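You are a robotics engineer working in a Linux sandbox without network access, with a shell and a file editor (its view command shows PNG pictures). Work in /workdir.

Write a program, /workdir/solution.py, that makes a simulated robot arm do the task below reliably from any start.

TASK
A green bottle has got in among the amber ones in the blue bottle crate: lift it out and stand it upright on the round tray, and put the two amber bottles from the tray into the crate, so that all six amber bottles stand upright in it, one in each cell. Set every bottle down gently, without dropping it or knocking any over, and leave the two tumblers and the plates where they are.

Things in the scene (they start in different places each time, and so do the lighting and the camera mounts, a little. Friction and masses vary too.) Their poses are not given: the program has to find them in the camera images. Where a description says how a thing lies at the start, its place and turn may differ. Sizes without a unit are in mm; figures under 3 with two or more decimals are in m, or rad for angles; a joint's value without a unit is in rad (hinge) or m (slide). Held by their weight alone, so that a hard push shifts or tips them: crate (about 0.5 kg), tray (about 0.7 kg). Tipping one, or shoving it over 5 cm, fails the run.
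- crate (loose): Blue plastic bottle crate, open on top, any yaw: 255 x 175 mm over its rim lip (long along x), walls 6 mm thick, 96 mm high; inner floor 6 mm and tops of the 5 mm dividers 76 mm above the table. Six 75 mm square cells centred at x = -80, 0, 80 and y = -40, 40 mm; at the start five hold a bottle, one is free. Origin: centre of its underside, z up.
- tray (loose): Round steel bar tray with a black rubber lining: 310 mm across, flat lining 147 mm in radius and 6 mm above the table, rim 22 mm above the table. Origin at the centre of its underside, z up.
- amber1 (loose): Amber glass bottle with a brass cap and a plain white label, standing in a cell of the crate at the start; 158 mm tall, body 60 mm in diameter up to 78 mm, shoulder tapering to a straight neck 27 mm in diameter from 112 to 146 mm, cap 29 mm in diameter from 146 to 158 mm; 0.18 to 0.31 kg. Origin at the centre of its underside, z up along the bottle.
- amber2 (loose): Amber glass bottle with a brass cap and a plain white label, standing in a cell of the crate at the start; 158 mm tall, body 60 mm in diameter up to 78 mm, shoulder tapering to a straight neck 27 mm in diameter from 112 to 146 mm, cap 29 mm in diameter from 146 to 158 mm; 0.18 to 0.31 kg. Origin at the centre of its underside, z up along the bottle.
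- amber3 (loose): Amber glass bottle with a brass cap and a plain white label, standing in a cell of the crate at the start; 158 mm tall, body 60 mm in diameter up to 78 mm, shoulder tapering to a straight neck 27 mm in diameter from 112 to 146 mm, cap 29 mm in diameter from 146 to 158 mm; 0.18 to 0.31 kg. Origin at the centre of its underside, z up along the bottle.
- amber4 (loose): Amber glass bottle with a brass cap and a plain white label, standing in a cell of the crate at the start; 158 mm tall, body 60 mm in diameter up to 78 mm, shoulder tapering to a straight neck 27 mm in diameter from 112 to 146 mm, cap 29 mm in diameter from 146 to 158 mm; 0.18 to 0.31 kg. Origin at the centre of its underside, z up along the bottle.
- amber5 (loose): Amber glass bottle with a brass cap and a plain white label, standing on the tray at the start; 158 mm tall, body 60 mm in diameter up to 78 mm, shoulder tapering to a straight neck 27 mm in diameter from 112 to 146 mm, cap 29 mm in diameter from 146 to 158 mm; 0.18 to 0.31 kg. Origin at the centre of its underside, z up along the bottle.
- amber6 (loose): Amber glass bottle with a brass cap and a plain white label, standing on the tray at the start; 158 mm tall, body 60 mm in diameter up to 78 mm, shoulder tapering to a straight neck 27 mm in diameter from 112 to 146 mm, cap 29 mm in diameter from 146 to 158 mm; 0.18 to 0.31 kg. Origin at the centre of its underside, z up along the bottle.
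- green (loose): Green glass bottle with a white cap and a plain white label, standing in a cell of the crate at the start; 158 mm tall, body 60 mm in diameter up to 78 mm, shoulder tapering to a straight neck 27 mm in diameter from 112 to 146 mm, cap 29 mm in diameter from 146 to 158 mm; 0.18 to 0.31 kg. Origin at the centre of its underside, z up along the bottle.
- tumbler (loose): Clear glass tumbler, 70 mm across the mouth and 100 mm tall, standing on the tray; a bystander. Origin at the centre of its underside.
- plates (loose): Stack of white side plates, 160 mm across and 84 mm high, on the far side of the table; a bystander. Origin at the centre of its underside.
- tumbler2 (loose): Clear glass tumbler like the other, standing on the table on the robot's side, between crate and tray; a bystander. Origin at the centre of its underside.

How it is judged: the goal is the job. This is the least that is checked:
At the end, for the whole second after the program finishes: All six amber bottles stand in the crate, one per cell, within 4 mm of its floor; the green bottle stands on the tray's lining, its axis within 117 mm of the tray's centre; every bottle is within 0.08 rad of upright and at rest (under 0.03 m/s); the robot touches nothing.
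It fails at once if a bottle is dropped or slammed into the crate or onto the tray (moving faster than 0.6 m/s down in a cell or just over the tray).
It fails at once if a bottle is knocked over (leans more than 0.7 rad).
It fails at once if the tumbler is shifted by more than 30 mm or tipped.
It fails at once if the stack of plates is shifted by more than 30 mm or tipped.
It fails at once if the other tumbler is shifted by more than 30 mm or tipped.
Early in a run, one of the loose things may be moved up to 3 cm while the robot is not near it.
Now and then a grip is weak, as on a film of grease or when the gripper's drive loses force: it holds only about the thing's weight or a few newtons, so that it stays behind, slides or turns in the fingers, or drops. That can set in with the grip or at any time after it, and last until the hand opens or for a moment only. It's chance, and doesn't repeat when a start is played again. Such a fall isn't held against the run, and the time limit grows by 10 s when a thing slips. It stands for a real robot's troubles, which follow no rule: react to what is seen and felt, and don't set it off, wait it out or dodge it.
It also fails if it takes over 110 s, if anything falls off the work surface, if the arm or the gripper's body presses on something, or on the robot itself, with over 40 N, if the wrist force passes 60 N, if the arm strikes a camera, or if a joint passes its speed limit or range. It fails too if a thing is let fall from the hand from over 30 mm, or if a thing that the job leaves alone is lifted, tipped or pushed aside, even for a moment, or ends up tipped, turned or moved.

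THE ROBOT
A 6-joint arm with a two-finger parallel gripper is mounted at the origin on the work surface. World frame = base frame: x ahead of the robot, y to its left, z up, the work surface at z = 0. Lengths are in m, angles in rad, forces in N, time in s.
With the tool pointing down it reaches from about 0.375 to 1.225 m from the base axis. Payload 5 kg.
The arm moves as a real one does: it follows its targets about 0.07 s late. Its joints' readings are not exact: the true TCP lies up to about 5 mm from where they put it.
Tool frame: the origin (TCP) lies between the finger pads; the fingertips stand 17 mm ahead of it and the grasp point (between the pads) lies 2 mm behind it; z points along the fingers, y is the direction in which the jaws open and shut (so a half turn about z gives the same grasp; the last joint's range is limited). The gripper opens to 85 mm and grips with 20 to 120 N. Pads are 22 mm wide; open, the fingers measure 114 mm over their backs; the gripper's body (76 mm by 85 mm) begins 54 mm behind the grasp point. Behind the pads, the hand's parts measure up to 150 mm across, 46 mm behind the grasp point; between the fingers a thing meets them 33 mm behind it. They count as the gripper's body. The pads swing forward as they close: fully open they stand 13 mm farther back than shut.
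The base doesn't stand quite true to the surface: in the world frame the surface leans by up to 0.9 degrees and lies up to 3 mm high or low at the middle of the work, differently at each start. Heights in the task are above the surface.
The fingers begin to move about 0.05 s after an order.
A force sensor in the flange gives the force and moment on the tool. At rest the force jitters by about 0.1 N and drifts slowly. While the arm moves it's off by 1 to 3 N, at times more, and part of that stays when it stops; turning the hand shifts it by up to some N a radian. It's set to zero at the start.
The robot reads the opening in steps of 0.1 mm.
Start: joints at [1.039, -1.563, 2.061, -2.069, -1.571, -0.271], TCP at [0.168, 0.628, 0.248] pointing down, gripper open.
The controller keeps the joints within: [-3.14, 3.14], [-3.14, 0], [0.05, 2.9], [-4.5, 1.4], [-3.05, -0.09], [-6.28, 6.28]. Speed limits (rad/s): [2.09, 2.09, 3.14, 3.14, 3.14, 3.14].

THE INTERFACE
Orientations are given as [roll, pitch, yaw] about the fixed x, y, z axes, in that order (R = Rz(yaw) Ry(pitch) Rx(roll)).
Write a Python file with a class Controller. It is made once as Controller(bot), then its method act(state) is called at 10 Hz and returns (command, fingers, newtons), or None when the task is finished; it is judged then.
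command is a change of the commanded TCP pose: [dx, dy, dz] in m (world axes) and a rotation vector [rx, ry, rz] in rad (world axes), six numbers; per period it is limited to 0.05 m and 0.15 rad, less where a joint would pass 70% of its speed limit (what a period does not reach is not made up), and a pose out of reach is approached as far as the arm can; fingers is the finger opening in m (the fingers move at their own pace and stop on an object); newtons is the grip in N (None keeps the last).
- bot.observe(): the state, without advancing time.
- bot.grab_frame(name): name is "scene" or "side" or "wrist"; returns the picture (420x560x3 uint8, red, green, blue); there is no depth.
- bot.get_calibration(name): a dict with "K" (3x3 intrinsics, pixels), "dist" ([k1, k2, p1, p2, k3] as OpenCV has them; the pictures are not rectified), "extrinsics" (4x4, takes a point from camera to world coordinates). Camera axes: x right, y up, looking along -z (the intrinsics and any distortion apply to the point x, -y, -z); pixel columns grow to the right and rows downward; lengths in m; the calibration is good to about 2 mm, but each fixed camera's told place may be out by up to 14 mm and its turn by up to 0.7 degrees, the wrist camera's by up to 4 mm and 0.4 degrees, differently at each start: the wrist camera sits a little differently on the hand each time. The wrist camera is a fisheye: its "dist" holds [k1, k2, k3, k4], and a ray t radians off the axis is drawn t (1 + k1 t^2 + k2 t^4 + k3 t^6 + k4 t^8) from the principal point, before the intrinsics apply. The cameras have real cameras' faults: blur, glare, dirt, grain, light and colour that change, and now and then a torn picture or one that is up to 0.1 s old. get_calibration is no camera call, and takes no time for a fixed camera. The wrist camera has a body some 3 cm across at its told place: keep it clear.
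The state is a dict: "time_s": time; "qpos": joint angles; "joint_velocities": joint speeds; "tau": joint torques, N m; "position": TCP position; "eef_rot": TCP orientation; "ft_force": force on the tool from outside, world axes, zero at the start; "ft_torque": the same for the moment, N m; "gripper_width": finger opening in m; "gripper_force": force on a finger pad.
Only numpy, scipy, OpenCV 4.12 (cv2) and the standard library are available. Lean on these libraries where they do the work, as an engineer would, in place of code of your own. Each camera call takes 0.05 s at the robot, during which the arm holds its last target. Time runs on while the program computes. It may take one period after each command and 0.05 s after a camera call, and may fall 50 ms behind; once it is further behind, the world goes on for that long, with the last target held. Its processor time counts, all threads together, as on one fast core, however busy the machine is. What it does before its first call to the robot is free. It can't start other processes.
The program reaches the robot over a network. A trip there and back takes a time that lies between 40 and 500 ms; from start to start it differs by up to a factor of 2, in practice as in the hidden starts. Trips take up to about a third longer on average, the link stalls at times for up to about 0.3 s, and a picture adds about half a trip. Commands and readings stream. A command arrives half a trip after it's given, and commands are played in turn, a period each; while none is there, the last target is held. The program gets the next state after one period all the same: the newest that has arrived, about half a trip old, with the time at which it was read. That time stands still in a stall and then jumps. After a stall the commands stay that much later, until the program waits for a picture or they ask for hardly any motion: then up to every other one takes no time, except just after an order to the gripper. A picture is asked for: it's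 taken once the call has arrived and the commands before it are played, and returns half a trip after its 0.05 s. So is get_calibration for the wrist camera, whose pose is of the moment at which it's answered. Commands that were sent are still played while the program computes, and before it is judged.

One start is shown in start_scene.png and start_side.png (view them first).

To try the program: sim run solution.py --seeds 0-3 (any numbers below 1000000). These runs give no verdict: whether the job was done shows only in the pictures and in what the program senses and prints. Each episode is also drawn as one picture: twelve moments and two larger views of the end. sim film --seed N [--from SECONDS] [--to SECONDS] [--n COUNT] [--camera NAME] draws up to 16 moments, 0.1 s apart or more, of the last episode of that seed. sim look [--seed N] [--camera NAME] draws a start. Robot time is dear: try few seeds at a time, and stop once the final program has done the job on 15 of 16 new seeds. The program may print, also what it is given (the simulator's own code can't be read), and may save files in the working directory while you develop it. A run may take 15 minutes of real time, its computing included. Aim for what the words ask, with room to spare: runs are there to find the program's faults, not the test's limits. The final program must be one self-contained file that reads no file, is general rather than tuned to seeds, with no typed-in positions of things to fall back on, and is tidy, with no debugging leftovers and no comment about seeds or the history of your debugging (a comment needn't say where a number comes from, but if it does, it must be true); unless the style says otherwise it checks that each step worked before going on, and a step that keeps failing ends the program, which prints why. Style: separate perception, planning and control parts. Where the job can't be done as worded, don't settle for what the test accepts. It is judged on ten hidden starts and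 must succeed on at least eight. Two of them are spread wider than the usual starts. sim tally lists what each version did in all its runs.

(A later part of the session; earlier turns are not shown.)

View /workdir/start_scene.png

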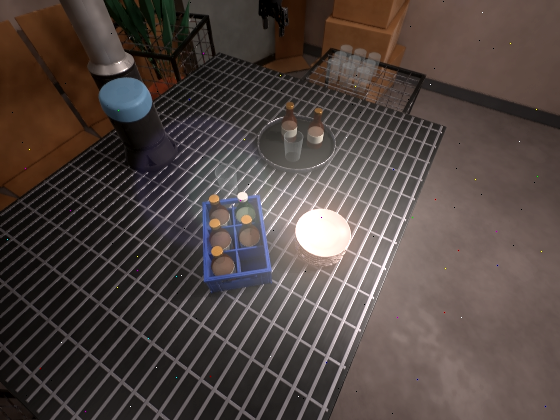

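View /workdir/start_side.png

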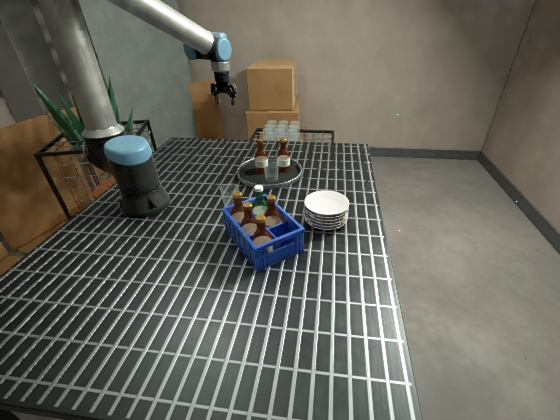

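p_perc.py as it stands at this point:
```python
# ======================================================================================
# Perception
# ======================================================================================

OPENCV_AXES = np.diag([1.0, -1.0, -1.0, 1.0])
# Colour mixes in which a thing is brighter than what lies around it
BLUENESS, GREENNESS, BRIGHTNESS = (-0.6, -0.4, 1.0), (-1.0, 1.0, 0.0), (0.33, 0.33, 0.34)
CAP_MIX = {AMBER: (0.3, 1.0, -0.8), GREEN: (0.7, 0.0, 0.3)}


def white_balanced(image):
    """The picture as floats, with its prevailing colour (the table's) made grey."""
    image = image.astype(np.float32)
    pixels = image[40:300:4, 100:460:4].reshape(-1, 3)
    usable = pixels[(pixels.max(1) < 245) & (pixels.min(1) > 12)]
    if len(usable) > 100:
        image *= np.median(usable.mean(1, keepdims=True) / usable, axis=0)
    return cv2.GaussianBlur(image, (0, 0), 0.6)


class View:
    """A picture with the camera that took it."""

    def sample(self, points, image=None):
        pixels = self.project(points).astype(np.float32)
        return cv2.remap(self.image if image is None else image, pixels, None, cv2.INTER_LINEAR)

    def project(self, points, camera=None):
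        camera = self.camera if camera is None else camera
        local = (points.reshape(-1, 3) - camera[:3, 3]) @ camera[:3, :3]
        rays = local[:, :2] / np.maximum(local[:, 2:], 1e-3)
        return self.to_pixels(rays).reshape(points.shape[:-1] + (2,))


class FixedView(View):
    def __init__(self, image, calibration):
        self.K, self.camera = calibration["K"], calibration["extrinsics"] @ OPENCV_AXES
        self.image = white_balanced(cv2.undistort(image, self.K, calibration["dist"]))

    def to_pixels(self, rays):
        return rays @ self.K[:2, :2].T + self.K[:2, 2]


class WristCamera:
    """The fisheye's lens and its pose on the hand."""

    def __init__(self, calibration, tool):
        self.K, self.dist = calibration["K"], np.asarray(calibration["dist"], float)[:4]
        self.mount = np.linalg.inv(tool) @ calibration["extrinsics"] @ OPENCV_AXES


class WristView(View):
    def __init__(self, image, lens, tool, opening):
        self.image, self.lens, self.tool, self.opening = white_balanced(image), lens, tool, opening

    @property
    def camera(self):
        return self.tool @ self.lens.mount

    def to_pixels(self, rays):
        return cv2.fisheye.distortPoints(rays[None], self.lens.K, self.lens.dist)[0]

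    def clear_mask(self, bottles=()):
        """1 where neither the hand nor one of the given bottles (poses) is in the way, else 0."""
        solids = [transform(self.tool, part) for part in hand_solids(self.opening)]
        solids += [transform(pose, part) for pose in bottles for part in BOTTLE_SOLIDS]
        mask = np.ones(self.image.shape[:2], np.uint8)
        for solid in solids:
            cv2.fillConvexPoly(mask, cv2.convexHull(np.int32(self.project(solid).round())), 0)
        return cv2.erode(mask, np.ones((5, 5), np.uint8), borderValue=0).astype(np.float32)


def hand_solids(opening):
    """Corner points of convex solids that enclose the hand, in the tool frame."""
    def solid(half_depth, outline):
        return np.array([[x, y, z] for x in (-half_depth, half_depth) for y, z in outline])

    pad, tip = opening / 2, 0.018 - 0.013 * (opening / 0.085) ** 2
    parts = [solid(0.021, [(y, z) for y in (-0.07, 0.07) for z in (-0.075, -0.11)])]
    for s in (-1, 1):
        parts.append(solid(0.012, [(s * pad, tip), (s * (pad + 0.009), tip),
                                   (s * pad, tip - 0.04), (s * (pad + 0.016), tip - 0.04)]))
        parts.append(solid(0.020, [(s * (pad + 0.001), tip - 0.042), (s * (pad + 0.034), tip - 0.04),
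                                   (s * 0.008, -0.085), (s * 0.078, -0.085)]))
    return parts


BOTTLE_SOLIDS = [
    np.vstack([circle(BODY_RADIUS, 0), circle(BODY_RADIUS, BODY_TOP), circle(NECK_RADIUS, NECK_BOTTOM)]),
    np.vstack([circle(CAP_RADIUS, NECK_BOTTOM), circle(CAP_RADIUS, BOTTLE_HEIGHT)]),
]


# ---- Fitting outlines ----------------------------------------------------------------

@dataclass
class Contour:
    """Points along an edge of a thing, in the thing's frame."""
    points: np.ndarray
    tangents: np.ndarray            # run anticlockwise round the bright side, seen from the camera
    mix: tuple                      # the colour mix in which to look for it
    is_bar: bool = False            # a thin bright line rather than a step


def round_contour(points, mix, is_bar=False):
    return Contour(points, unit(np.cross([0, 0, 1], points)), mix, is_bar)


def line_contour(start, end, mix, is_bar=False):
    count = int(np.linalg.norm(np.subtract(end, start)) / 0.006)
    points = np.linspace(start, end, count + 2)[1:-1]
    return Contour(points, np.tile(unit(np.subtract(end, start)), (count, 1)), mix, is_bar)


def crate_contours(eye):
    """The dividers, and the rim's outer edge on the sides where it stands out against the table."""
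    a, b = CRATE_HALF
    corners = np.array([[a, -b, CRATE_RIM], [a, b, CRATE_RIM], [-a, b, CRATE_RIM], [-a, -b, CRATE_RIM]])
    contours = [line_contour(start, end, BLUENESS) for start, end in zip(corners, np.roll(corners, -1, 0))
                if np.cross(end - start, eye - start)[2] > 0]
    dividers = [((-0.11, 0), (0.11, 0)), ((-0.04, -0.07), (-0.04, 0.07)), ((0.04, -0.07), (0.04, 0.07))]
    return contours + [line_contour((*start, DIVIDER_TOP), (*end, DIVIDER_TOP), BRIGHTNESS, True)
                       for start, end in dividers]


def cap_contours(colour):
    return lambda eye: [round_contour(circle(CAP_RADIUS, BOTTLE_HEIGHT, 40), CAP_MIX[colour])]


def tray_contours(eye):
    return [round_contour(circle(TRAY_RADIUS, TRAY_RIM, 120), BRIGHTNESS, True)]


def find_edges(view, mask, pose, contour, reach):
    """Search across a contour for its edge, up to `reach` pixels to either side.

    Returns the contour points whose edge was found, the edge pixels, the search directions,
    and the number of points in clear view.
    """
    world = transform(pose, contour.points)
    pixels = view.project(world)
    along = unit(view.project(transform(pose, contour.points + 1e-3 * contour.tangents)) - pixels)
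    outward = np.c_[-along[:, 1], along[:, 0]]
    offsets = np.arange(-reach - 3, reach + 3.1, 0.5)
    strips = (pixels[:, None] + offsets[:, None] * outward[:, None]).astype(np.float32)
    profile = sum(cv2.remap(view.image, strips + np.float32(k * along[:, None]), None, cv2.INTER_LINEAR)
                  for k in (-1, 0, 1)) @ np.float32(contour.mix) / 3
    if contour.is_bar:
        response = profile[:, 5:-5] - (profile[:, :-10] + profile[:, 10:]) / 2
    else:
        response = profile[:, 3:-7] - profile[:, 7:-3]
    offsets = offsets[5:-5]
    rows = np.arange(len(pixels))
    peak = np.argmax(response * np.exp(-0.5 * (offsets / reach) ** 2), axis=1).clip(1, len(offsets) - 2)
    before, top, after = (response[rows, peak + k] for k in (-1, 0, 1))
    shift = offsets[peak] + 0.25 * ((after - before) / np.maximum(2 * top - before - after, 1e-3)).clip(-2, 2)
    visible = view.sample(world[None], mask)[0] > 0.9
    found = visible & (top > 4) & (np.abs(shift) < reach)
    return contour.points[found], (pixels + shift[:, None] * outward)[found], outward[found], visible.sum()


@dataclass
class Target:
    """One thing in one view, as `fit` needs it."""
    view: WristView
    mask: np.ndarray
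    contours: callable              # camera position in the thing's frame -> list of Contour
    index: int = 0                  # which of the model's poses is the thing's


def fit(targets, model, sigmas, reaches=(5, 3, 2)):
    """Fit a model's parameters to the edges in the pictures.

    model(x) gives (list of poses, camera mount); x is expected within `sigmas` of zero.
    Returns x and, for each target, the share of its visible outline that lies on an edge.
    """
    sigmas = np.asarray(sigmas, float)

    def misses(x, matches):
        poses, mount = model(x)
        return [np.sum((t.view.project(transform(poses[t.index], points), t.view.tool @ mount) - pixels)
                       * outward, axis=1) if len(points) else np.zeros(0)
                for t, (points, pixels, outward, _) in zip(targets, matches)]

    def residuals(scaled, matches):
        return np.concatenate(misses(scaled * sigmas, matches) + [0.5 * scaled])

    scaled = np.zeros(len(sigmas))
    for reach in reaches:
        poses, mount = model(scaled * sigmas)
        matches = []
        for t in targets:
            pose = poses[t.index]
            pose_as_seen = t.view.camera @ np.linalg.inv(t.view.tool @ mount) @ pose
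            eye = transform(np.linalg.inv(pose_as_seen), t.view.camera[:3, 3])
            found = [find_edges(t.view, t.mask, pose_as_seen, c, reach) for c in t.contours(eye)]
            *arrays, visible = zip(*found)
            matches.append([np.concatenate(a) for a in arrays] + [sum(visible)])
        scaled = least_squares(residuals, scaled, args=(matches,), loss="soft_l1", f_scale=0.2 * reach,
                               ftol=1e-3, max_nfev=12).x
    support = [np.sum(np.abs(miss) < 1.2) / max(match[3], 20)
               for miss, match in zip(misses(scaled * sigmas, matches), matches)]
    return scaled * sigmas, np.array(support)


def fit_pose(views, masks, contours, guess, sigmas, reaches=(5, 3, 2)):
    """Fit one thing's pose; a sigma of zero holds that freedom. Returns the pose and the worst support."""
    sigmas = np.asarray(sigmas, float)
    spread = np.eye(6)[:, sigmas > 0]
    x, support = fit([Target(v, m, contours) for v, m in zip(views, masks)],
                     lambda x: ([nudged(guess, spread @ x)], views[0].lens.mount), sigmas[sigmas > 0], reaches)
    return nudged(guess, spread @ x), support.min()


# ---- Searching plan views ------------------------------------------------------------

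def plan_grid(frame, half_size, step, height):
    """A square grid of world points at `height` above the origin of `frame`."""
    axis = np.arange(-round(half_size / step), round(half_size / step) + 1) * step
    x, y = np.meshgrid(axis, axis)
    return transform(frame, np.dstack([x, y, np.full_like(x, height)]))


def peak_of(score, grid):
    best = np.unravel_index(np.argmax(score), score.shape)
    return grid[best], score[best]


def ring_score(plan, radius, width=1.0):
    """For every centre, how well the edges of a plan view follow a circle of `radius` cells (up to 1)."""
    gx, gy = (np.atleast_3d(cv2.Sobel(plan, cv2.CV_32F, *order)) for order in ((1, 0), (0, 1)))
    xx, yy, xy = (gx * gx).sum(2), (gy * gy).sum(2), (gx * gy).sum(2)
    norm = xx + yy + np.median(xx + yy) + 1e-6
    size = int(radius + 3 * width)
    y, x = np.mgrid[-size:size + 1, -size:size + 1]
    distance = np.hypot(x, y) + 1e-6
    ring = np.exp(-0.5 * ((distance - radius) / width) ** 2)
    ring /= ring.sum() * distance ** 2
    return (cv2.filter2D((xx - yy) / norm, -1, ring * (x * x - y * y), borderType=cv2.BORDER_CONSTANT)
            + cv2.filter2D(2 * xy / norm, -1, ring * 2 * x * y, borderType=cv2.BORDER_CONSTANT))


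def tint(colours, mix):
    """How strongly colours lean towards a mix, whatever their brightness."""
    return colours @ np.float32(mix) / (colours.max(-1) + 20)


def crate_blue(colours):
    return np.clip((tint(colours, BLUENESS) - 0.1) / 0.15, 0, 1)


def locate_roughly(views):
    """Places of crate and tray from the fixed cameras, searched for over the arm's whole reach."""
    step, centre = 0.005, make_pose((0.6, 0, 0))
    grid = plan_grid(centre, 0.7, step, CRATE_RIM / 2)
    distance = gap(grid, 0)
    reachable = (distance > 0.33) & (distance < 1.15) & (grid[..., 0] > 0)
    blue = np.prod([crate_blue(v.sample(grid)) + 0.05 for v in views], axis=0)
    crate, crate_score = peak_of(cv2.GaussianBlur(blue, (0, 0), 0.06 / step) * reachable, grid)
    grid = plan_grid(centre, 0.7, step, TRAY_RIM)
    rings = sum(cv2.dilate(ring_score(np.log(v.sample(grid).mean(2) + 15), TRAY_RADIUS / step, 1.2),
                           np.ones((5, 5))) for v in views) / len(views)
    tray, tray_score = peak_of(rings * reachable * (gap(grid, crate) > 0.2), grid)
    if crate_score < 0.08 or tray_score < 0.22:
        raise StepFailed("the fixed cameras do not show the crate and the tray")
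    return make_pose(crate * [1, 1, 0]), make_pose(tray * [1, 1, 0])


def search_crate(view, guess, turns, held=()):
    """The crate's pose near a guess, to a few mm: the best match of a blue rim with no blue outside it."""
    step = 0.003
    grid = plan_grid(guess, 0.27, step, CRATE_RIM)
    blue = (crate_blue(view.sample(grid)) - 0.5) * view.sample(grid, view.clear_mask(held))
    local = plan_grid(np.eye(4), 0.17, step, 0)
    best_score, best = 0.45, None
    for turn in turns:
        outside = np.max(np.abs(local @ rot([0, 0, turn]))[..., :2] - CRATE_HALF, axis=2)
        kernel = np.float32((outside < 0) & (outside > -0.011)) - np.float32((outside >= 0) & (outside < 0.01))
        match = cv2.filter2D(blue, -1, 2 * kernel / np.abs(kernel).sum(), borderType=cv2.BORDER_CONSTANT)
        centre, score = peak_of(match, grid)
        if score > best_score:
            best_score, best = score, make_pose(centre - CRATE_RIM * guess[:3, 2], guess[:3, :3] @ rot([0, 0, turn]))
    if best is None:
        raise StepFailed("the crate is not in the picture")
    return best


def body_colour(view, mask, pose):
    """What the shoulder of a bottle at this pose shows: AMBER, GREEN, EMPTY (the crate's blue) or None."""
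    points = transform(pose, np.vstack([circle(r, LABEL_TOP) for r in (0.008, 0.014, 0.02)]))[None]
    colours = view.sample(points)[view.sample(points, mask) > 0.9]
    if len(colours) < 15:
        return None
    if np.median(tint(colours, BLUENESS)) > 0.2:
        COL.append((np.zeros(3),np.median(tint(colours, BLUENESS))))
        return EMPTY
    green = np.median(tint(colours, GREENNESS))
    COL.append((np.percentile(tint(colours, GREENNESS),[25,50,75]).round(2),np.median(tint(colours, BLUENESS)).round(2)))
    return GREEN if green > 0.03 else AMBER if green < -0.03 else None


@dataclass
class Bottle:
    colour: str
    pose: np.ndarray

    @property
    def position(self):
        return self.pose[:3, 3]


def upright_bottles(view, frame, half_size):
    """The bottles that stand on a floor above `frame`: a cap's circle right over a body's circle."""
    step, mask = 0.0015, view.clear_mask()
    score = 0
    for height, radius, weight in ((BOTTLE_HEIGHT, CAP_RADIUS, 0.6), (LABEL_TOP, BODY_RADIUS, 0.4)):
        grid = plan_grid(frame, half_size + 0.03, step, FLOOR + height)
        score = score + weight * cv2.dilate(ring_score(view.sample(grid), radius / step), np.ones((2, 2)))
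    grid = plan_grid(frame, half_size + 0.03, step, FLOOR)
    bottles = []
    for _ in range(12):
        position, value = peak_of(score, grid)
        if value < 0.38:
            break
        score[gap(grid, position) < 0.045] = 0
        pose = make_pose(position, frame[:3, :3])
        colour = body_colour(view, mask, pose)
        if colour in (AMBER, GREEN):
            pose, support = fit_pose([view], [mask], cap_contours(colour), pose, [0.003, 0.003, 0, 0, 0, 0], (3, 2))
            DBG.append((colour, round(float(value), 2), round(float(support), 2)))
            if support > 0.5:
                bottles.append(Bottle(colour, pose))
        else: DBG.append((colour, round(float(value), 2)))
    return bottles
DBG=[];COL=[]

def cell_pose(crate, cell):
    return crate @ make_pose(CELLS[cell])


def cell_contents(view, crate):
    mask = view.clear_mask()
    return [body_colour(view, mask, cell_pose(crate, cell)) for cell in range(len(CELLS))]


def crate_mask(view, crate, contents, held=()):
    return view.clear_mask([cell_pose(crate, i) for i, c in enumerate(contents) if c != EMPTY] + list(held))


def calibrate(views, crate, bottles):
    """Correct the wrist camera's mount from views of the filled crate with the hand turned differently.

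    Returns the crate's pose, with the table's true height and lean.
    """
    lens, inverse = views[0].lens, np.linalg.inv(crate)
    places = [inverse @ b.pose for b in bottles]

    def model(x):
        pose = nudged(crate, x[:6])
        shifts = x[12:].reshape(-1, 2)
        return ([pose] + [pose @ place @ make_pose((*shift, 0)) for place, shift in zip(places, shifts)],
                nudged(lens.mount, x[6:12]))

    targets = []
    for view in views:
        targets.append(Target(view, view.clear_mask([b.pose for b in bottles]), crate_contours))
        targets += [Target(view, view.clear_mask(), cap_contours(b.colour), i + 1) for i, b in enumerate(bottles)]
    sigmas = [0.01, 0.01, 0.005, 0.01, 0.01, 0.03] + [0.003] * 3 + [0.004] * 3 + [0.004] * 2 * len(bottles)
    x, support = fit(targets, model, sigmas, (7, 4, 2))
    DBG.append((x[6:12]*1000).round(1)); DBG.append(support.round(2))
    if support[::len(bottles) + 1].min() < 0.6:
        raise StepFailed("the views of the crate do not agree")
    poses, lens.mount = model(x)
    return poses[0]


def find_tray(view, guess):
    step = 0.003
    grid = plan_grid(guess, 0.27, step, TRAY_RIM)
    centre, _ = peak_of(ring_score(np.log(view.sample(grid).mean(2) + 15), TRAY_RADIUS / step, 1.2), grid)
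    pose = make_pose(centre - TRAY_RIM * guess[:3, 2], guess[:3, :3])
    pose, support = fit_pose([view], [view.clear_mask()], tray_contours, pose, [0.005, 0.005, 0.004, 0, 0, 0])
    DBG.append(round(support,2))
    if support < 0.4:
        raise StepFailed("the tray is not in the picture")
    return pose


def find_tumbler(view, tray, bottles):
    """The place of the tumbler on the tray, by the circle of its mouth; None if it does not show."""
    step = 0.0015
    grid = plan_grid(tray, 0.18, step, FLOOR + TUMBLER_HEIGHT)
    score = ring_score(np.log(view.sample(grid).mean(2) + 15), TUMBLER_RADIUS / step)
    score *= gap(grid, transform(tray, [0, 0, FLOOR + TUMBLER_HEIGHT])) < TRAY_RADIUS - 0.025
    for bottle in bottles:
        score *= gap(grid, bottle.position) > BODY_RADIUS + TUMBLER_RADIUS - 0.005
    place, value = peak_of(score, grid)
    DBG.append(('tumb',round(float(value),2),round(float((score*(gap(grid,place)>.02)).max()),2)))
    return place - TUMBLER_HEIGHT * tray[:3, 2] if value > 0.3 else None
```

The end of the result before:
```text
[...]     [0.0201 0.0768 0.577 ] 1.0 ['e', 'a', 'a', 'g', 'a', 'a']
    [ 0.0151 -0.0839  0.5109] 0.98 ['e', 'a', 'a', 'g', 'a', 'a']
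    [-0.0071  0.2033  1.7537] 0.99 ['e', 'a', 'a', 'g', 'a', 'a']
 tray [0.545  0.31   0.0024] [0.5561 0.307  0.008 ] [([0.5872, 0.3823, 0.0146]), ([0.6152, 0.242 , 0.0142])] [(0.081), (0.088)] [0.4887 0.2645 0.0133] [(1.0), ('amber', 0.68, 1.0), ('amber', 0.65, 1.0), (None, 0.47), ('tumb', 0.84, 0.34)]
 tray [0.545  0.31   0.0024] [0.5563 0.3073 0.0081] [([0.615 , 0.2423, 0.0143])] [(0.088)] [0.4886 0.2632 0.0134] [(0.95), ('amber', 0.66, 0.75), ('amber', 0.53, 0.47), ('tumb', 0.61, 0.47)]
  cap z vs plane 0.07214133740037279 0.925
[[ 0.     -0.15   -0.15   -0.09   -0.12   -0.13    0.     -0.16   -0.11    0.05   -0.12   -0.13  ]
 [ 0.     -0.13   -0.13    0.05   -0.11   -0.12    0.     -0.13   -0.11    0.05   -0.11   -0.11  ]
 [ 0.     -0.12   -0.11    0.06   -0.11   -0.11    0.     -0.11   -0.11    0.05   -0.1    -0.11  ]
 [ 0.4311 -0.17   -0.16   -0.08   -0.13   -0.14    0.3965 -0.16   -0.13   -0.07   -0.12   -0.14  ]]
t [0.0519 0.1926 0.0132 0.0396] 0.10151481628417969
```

```bash
cd /workdir; python3 - <<'E'
import re
s=open('p_perc.py').read()
s=re.sub(r"\n *(else: )?(DBG|COL)\.append.*","",s).replace("DBG=[];COL=[]","")
s=s.replace('''    if np.median(tint(colours, BLUENESS)) > 0.2:
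        return EMPTY
    green = np.median(tint(colours, GREENNESS))
    return GREEN if green > 0.03 else AMBER if green < -0.03 else None''','''    if np.median(tint(colours, BLUENESS)) > 0.08:
        return EMPTY
    return GREEN if np.percentile(tint(colours, GREENNESS), 70) > -0.015 else AMBER''')
a=s.index("def calibrate");b=s.index("def find_tray")
s=s[:a]+'''def refine_crate(view, guess, contents, spread, held=()):
    """The crate's pose from its edges, within about `spread` of the guess, and the fit's support."""
    return fit_pose([view], [crate_mask(view, guess, contents, held)], crate_contours, guess,
                    [spread, spread, 0, 0, 0, 5 * spread], (5, 3, 2) if spread > 0.002 else (3, 2))


def find_crate(view, guess, turns, held=()):
    """The crate's pose and what its cells hold."""
    crate = search_crate(view, guess, turns, held)
    crate, support = refine_crate(view, crate, cell_contents(view, crate, held), 0.005, held)
    if support < 0.7:
        raise StepFailed("the crate's edges are not clear")
    return crate, cell_contents(view, crate, held)


def calibrate(views, crate, contents):
    """Correct the wrist camera's mount from views of the crate taken with the hand half a turn apart.

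    Returns the crate's pose, with the table's true height under it.
    """
    lens = views[0].lens

    def model(x):
        return [nudged(crate, [*x[:3], 0, 0, x[3]])], nudged(lens.mount, [x[4], x[5], 0, x[6], x[7], 0])

    targets = [Target(view, crate_mask(view, crate, contents), crate_contours) for view in views]
    x, support = fit(targets, model, [0.01, 0.01, 0.005, 0.03, 0.003, 0.003, 0.002, 0.002], (8, 5, 3, 2))
    if support.min() < 0.7 or np.hypot(x[4], x[5]) > 0.008:
        raise StepFailed("the views of the crate do not agree")
    (crate,), lens.mount = model(x)
    return crate


'''+s[b:]
s=s.replace('''def cell_contents(view, crate):
    mask = view.clear_mask()''','''def cell_contents(view, crate, held=()):
    mask = view.clear_mask(held)''')
s=s.replace("def find_tray(view, guess):","def find_tray(view, guess, held=()):").replace("[view.clear_mask()], tray_contours","[view.clear_mask(held)], tray_contours")
s=s.replace('''def upright_bottles(view, frame, half_size):''','''def upright_bottles(view, frame, half_size, held=()):''').replace("step, mask = 0.0015, view.clear_mask()","step, mask = 0.0015, view.clear_mask(held)")
s=s.replace("value > 0.3 else None","value > 0.42 else None")
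s+='''def find_cap(view, bottle):
    """The bottle's pose from a close view of its cap."""
    mask = view.clear_mask()
    near = [b for b in upright_bottles(view, nudged(bottle.pose, [0, 0, -FLOOR, 0, 0, 0]), 0.035)
            if b.colour == bottle.colour and gap(b.position, bottle.position) < 0.04]
    if not near:
        raise StepFailed(f"the {bottle.colour} bottle's cap is not where it was")
    return near[0]


def find_in_hand(view, colour, guess):
    return guess


'''
open('p_perc.py','w').write(s)
E
cat > p_plan.py <<'E'
# ======================================================================================
# Planning
# ======================================================================================

GRIP_HEIGHT = 0.139                 # of the TCP above the bottle's underside: the pads cover cap and neck
HOVER = 0.050                       # above the grip, with the fingertips clear of the caps
CARRY_CLEARANCE = 0.030             # between a carried bottle and the caps below it
LOOK_HEIGHT = 0.310                 # of the TCP above the table
TRAY_SPOT_RADIUS = 0.090            # the green bottle goes no farther from the tray's centre


@dataclass
class World:
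    """What is known about the things on the table."""
    crate: np.ndarray
    tray: np.ndarray
    contents: list = ()             # AMBER, GREEN or EMPTY for each cell
    on_tray: list = ()              # Bottles
    tumbler: np.ndarray = None
    vacated: np.ndarray = None      # where on the tray a bottle was last taken from, in the tray's frame


def hand_pose(position, yaw):
    return make_pose(position, rot([0, 0, yaw]) @ np.diag([1.0, -1.0, -1.0]))


def yaw_of(pose):
    return np.arctan2(pose[1, 0], pose[0, 0])


def wrapped(angle, period=2 * np.pi):
    return (angle + period / 2) % period - period / 2


def working_yaw(crate, near):
    """The hand's yaw nearest `near` that opens the jaws along the cells' diagonal, where there is most room."""
    return near + wrapped(yaw_of(crate) + np.pi / 4 - near, np.pi / 2)


def look_pose(thing, yaw, height=LOOK_HEIGHT, back=0.095):
    """A hand pose that has the thing under the wrist camera, ahead of the fingers."""
    return hand_pose(thing[:3, 3] + [-back * np.cos(yaw), -back * np.sin(yaw), height], yaw)


def grip_pose(bottle, yaw, above=0.0):
    return hand_pose(bottle.position + [0, 0, GRIP_HEIGHT + above], yaw)


def holding_pose(in_hand, base, yaw):
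    """The hand pose in which the held bottle stands upright with its underside's centre at `base`."""
    level = hand_pose((0, 0, 0), yaw)[:3, :3]
    rotation = rot(np.cross(level @ in_hand[:3, 2], [0, 0, 1])) @ level
    return make_pose(base - rotation @ in_hand[:3, 3], rotation)


def carry_height(world):
    """Height of a carried bottle's underside."""
    return max(world.crate[2, 3], world.tray[2, 3]) + FLOOR + BOTTLE_HEIGHT + CARRY_CLEARANCE


def next_bottle(world):
    """The bottle to move next, or None when the job is done."""
    ambers = [b for b in world.on_tray if b.colour == AMBER]
    if EMPTY in world.contents and ambers:
        return min(ambers, key=lambda b: gap(b.position, world.tray[:3, 3]))
    if GREEN in world.contents:
        return Bottle(GREEN, cell_pose(world.crate, world.contents.index(GREEN)))
    if world.contents.count(AMBER) == len(CELLS) and any(b.colour == GREEN for b in world.on_tray):
        return None
    raise StepFailed("a bottle is missing")


def tray_spot(world):
    """A place on the lining with room round it, as near as can be to the one a bottle has just left."""
    spots = plan_grid(world.tray, TRAY_SPOT_RADIUS, 0.003, FLOOR).reshape(-1, 3)
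    spots = spots[gap(spots, world.tray[:3, 3]) <= TRAY_SPOT_RADIUS]
    others = [(b.position, BODY_RADIUS) for b in world.on_tray]
    if world.tumbler is not None:
        others.append((world.tumbler, TUMBLER_RADIUS))
    room = np.min([gap(spots, place) - radius - BODY_RADIUS for place, radius in others]
                  + [np.full(len(spots), 0.04)], axis=0)
    detour = gap(spots, transform(world.tray, world.vacated))
    best = np.argmax((3 if world.tumbler is not None else 0) * room - detour)
    if room[best] < 0.01:
        raise StepFailed("there is no room on the tray")
    return spots[best]


def smooth_path(start, goal, speed, acceleration, turn_rate=1.3):
    """Poses a period apart on a straight line, starting and stopping softly."""
    shift = goal[:3, 3] - start[:3, 3]
    turn = Rotation.from_matrix(goal[:3, :3] @ start[:3, :3].T).as_rotvec()
    distance, angle = np.linalg.norm(shift), np.linalg.norm(turn)
    duration = max(np.pi / 2 * distance / speed, np.pi * np.sqrt(distance / acceleration / 2),
                   np.pi / 2 * angle / turn_rate, np.sqrt(angle))
    count = max(int(np.ceil(duration / PERIOD)), 1)
    return [make_pose(start[:3, 3] + s * shift, rot(s * turn) @ start[:3, :3])
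            for s in (1 - np.cos(np.pi * np.arange(1, count + 1) / count)) / 2]


E
cat > p_ctrl.py <<'E'
# ======================================================================================
# Control
# ======================================================================================

PERIOD = 0.1
OPENING, GRIP_FORCE = 0.060, 35.0
TOUCH_FORCE = 5.0
ATTEMPTS = 3


class GripLost(StepFailed):
    """The bottle has left the fingers."""


class Arm:
    """Motions, written as generators that yield one command per period."""

    def __init__(self, bot):
        self.bot, self.state = bot, bot.observe()
        self.target = self.pose
        self.lens = WristCamera(bot.get_calibration("wrist"), self.pose)
        self.fingers, self.holding = 0.085, False

    @property
    def pose(self):
        return make_pose(self.state["position"], Rotation.from_euler("xyz", self.state["eef_rot"]).as_matrix())

    @property
    def width(self):
        return self.state["gripper_width"]

    def step(self, target=None):
        target = self.target if target is None else target
        turn = Rotation.from_matrix(target[:3, :3] @ self.target[:3, :3].T).as_rotvec()
        command, self.target = np.r_[target[:3, 3] - self.target[:3, 3], turn], target
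        yield command, self.fingers, GRIP_FORCE
        if self.holding and self.width < 2 * NECK_RADIUS - 0.006:
            self.holding = False
            raise GripLost("the bottle slipped out of the fingers")

    def wait(self, periods):
        for _ in range(periods):
            yield from self.step()

    def move(self, goal, speed=0.45):
        for pose in smooth_path(self.target, goal, speed, 0.7 if self.holding else 1.5):
            yield from self.step(pose)

    def rise_to(self, height, speed=0.3):
        if self.target[2, 3] < height - 0.002:
            yield from self.move(self.at_height(height), speed)

    def at_height(self, height):
        return make_pose((*self.target[:2, 3], height), self.target[:3, :3])

    def settle(self):
        """Wait until the readings show the arm at its target."""
        for _ in range(15):
            if np.linalg.norm(self.state["position"] - self.target[:3, 3]) < 0.0007:
                return
            yield from self.step()

    def look(self):
        """A wrist picture with the arm at rest."""
        yield from self.wait(2)
        image = self.bot.grab_frame("wrist")
        self.state = self.bot.observe()
        view = WristView(image, self.lens, self.pose, self.width)
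        if np.linalg.norm(self.state["position"] - self.target[:3, 3]) > 0.003:
            self.target = self.pose     # a limit has cut a command short
        return view

    def feel_down(self, height, speed, lead):
        """Go down to `height` or until something pushes back; returns whether it did.

        Readings come late, so the target never runs more than `lead` ahead of the last one.
        """
        yield from self.settle()
        rest = self.state["ft_force"].copy()
        for _ in range(100):
            reached = self.state["position"][2]
            push = self.state["ft_force"] - rest
            if push[2] > TOUCH_FORCE or np.linalg.norm(push) > 2 * TOUCH_FORCE:
                yield from self.step(self.at_height(reached))
                return True
            if reached < height + 0.0007:
                return False
            now = self.target[2, 3]
            yield from self.step(self.at_height(min(now, max(now - speed * PERIOD, reached - lead, height))))
        raise StepFailed("the arm does not follow")

    def close(self):
        self.fingers, last = 0.0, self.state
        for _ in range(30):
            yield from self.step()
            if self.state["time_s"] > last["time_s"] + PERIOD / 2:
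                if self.width < OPENING - 0.01 and abs(self.width - last["gripper_width"]) < 0.0004:
                    break
                last = self.state
        self.holding = 2 * NECK_RADIUS - 0.004 < self.width < 2 * CAP_RADIUS + 0.005
        if not self.holding:
            raise StepFailed(f"the fingers closed to {self.width * 1000:.0f} mm, not on a bottle's neck")

    def open(self):
        self.fingers, self.holding = OPENING, False
        for _ in range(30):
            yield from self.step()
            if self.width > OPENING - 0.015:
                return
        raise StepFailed("the fingers do not open")


class Controller:
    def __init__(self, bot):
        self.bot, self.arm = bot, Arm(bot)
        self.world, self.yaw, self.in_hand = None, yaw_of(self.arm.pose), None
        self.program = self.run()

    def act(self, state):
        self.arm.state = state
        try:
            return next(self.program, None)
        except StepFailed as failure:
            print(f"Giving up: {failure}")
            return None

    def note(self, text):
        print(f"{self.arm.state['time_s']:5.1f} s  {text}")

    def retry(self, step, *args):
        """Run step(attempt, *args) until it works, a few times at most."""
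        for attempt in range(ATTEMPTS):
            try:
                return (yield from step(attempt, *args))
            except GripLost:
                raise
            except StepFailed as failure:
                if attempt == ATTEMPTS - 1:
                    raise
                self.note(f"{failure}; trying again")

    def run(self):
        yield from self.retry(self.find_things)
        yield from self.retry(self.calibrate_over_crate)
        yield from self.retry(self.survey_tray)
        while (bottle := next_bottle(self.world)) is not None:
            yield from self.pick(bottle)
            if bottle.colour == AMBER:
                yield from self.put_in_crate()
                yield from self.retry(self.survey_crate)
            else:
                yield from self.put_on_tray()
                yield from self.retry(self.survey_tray)
        self.note("done: six amber bottles in the crate, the green one on the tray")

    # ---- Looking ----

    def view_from_above(self, thing, attempt):
        """A view of the crate or the tray; each further attempt looks from a little to one side."""
        arm = self.arm
        height = LOOK_HEIGHT
        if arm.holding:
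            height = holding_pose(self.in_hand, [0, 0, carry_height(self.world)], self.yaw)[2, 3] - thing[2, 3]
        aside = (0.0, 0.04, -0.04)[attempt]
        yield from arm.move(nudged(look_pose(thing, self.yaw, height, 0.13 if arm.holding else 0.095), [0, aside, 0, 0, 0, 0]))
        return (yield from arm.look())

    def held(self, view):
        return [view.tool @ self.in_hand] if self.arm.holding else []

    def find_things(self, attempt):
        yield from self.arm.wait(2 * attempt)
        views = [FixedView(self.bot.grab_frame(name), self.bot.get_calibration(name)) for name in ("scene", "side")]
        self.world = World(*locate_roughly(views))

    def calibrate_over_crate(self, attempt):
        world, views = self.world, []
        for half_turn in range(2):
            if half_turn:
                self.yaw = working_yaw(world.crate, self.yaw - np.sign(self.yaw) * 0.8 * np.pi)
                middle = look_pose(world.crate, (self.yaw + yaw_of(self.arm.target)) / 2)
            views.append((yield from self.view_from_above(world.crate, attempt)))
            if not half_turn:
                world.crate = search_crate(views[0], world.crate, np.arange(0, np.pi, 0.07))
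        crate, contents = find_crate(views[1], world.crate, [-0.04, 0, 0.04])
        if [contents.count(c) for c in (AMBER, GREEN, EMPTY)] != [4, 1, 1]:
            raise StepFailed(f"the crate seems to hold {contents}")
        world.crate, world.contents = calibrate(views, crate, contents), contents

    def survey_crate(self, attempt):
        world = self.world
        view = yield from self.view_from_above(world.crate, attempt)
        world.crate, contents = find_crate(view, world.crate, np.arange(-0.21, 0.22, 0.07), self.held(view))
        if None in contents:
            raise StepFailed("a cell of the crate is hidden")
        world.contents = contents
        return view

    def survey_tray(self, attempt):
        world = self.world
        view = yield from self.view_from_above(world.tray, attempt)
        held = self.held(view)
        world.tray = find_tray(view, world.tray, held)
        world.on_tray = [b for b in upright_bottles(view, world.tray, TRAY_RADIUS, held)
                         if gap(b.position, world.tray[:3, 3]) < TRAY_RADIUS - 0.02]
        world.tumbler = find_tumbler(view, world.tray, world.on_tray)
        if len(world.on_tray) + len(held) != 1 + world.contents.count(EMPTY):
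            raise StepFailed(f"{len(world.on_tray)} bottles are seen on the tray")
        return view

    # ---- Handling ----

    def pick(self, bottle):
        arm, world = self.arm, self.world
        arm.fingers = OPENING
        yield from arm.move(grip_pose(bottle, self.yaw, HOVER))
        bottle = find_cap((yield from arm.look()), bottle)
        yield from arm.move(grip_pose(bottle, self.yaw, HOVER - 0.005))
        yield from arm.move(grip_pose(bottle, self.yaw), 0.15)
        yield from arm.wait(1)
        yield from arm.close()
        self.in_hand = np.linalg.inv(arm.target) @ bottle.pose
        self.in_hand[1, 3] = 0.0
        yield from arm.move(arm.at_height(arm.target[2, 3] + 0.015), 0.05)
        view = yield from arm.look()
        if bottle.colour == AMBER:
            world.on_tray = [b for b in world.on_tray if gap(b.position, bottle.position) > 0.04]
            world.vacated = transform(np.linalg.inv(world.tray), bottle.position)
        else:
            world.contents[world.contents.index(GREEN)] = EMPTY
        yield from arm.rise_to(carry_height(world) + GRIP_HEIGHT)

    def lower_to(self, base, above, speed=0.2):
        yield from self.arm.move(holding_pose(self.in_hand, base + [0, 0, above], self.yaw), speed)

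    def put_in_crate(self):
        arm, world = self.arm, self.world
        yield from self.retry(self.survey_crate)
        cell = world.contents.index(EMPTY)
        base = cell_pose(world.crate, cell)[:3, 3]
        yield from self.lower_to(base, carry_height(world) - base[2], 0.3)
        yield from self.lower_to(base, CRATE_RIM + 0.006)
        view = yield from arm.look()
        crate, support = refine_crate(view, world.crate, world.contents, 0.002, self.held(view))
        print("low refit", (crate - world.crate)[:3, 3] * 1000, support)
        if support > 0.7:
            base = cell_pose(crate, cell)[:3, 3]
        yield from self.lower_to(base, CRATE_RIM + 0.002)
        if (yield from arm.feel_down(arm.target[2, 3] - (CRATE_RIM - DIVIDER_TOP) - 0.016, 0.03, 0.009)):
            raise StepFailed("the bottle caught on the crate")
        yield from self.set_down(base)

    def put_on_tray(self):
        yield from self.retry(self.survey_tray)
        base = tray_spot(self.world)
        yield from self.lower_to(base, carry_height(self.world) - base[2], 0.3)
        yield from self.lower_to(base, 0.11)
        view = yield from self.arm.look()
        yield from self.set_down(base)

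    def set_down(self, base):
        arm = self.arm
        yield from self.lower_to(base, 0.006, 0.12)
        expected = arm.target[2, 3] - 0.006
        if not (yield from arm.feel_down(expected - 0.012, 0.008, 0.0025)):
            raise StepFailed("the bottle found no floor")
        print("touch", (arm.target[2, 3] - expected) * 1000)
        yield from arm.wait(1)
        yield from arm.open()
        yield from arm.rise_to(base[2] + GRIP_HEIGHT + HOVER)
E
cat > p_dev.py <<'E'


import pickle as _pk, time as _tm, traceback as _tb
np.set_printoptions(precision=4,suppress=True,linewidth=170)
class _Bot:
    def __init__(s,b): s.b=b; s.rec=[]; s.cal={}; s.c=None
    def observe(s): return s.b.observe()
    def get_calibration(s,n):
        s.cal[n]=s.b.get_calibration(n); return s.cal[n]
    def grab_frame(s,n):
        im=s.b.grab_frame(n); c=s.c
        import copy,inspect
        s.rec.append(dict(n=n,im=im,st=s.b.observe(),mount=c.arm.lens.mount.copy(),holding=c.arm.holding,in_hand=copy.deepcopy(c.in_hand),colour=getattr(c,'colour',None),
            world={k:([(b.colour,b.pose) if isinstance(b,Bottle) else b for b in v] if isinstance(v,list) else copy.deepcopy(v)) for k,v in vars(c.world).items()} if c.world else None))
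        return im
_C=Controller
class Controller(_C):
    def __init__(s,bot):
        s._b=_Bot(bot); s._b.c=s; s._log=[]; _C.__init__(s,s._b); s._saved=False
    def act(s,st):
        try: r=_C.act(s,st)
        except Exception: print(_tb.format_exc()); r=None
        s._log.append((st,s.arm.target[:3,3].copy(),s.arm.fingers,s.arm.holding))
        if r is None or st['time_s']>108 and not s._saved:
            s._saved=True
            f='/workdir/data/run_%d.pkl'%(int(_tm.time()*10)%10**6); print(f)
            _pk.dump((s._b.rec,s._log,s._b.cal),open(f,'wb'))
        return r
E
cat > mk.sh <<'E'
cat p_head.py p_perc.py p_plan.py p_ctrl.py > solution.py; cat solution.py p_dev.py > dev.py
E
sh mk.sh; sim run dev.py --seeds 0-1
```

```text
seed 0: ran (7.07 s, 0.42 s of it while the program computed)
  peaks (forces smoothed over 0.04 s; joint_speed as a share of its limit): {'wrist_N': 1.47, 'joint_speed': 0.52}
  printed:
      3.3 s  the crate is not in the picture; trying again
      4.3 s  the crate is not in the picture; trying again
    Giving up: the crate is not in the picture
    /workdir/data/run_201707.pkl
seed 1: ran (56.8 s, 0.74 s of it while the program computed)
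  peaks (forces smoothed over 0.04 s; joint_speed as a share of its limit): {'wrist_N': 29.77, 'joint_speed': 0.6}
  printed:
    low refit [0.5812 0.2721 0.    ] 1.0
    touch 2.073452631063816
    touch -2.3382659578835563
    low refit [0.1954 0.6819 0.    ] 1.0
    touch 2.453783228448081
     55.4 s  done: six amber bottles in the crate, the green one on the tray
    /workdir/data/run_202177.pkl
seed 0 drawn, picture: /workdir/pics/film_10_0.png
seed 1 drawn, picture: /workdir/pics/film_10_1.png
2 run
```

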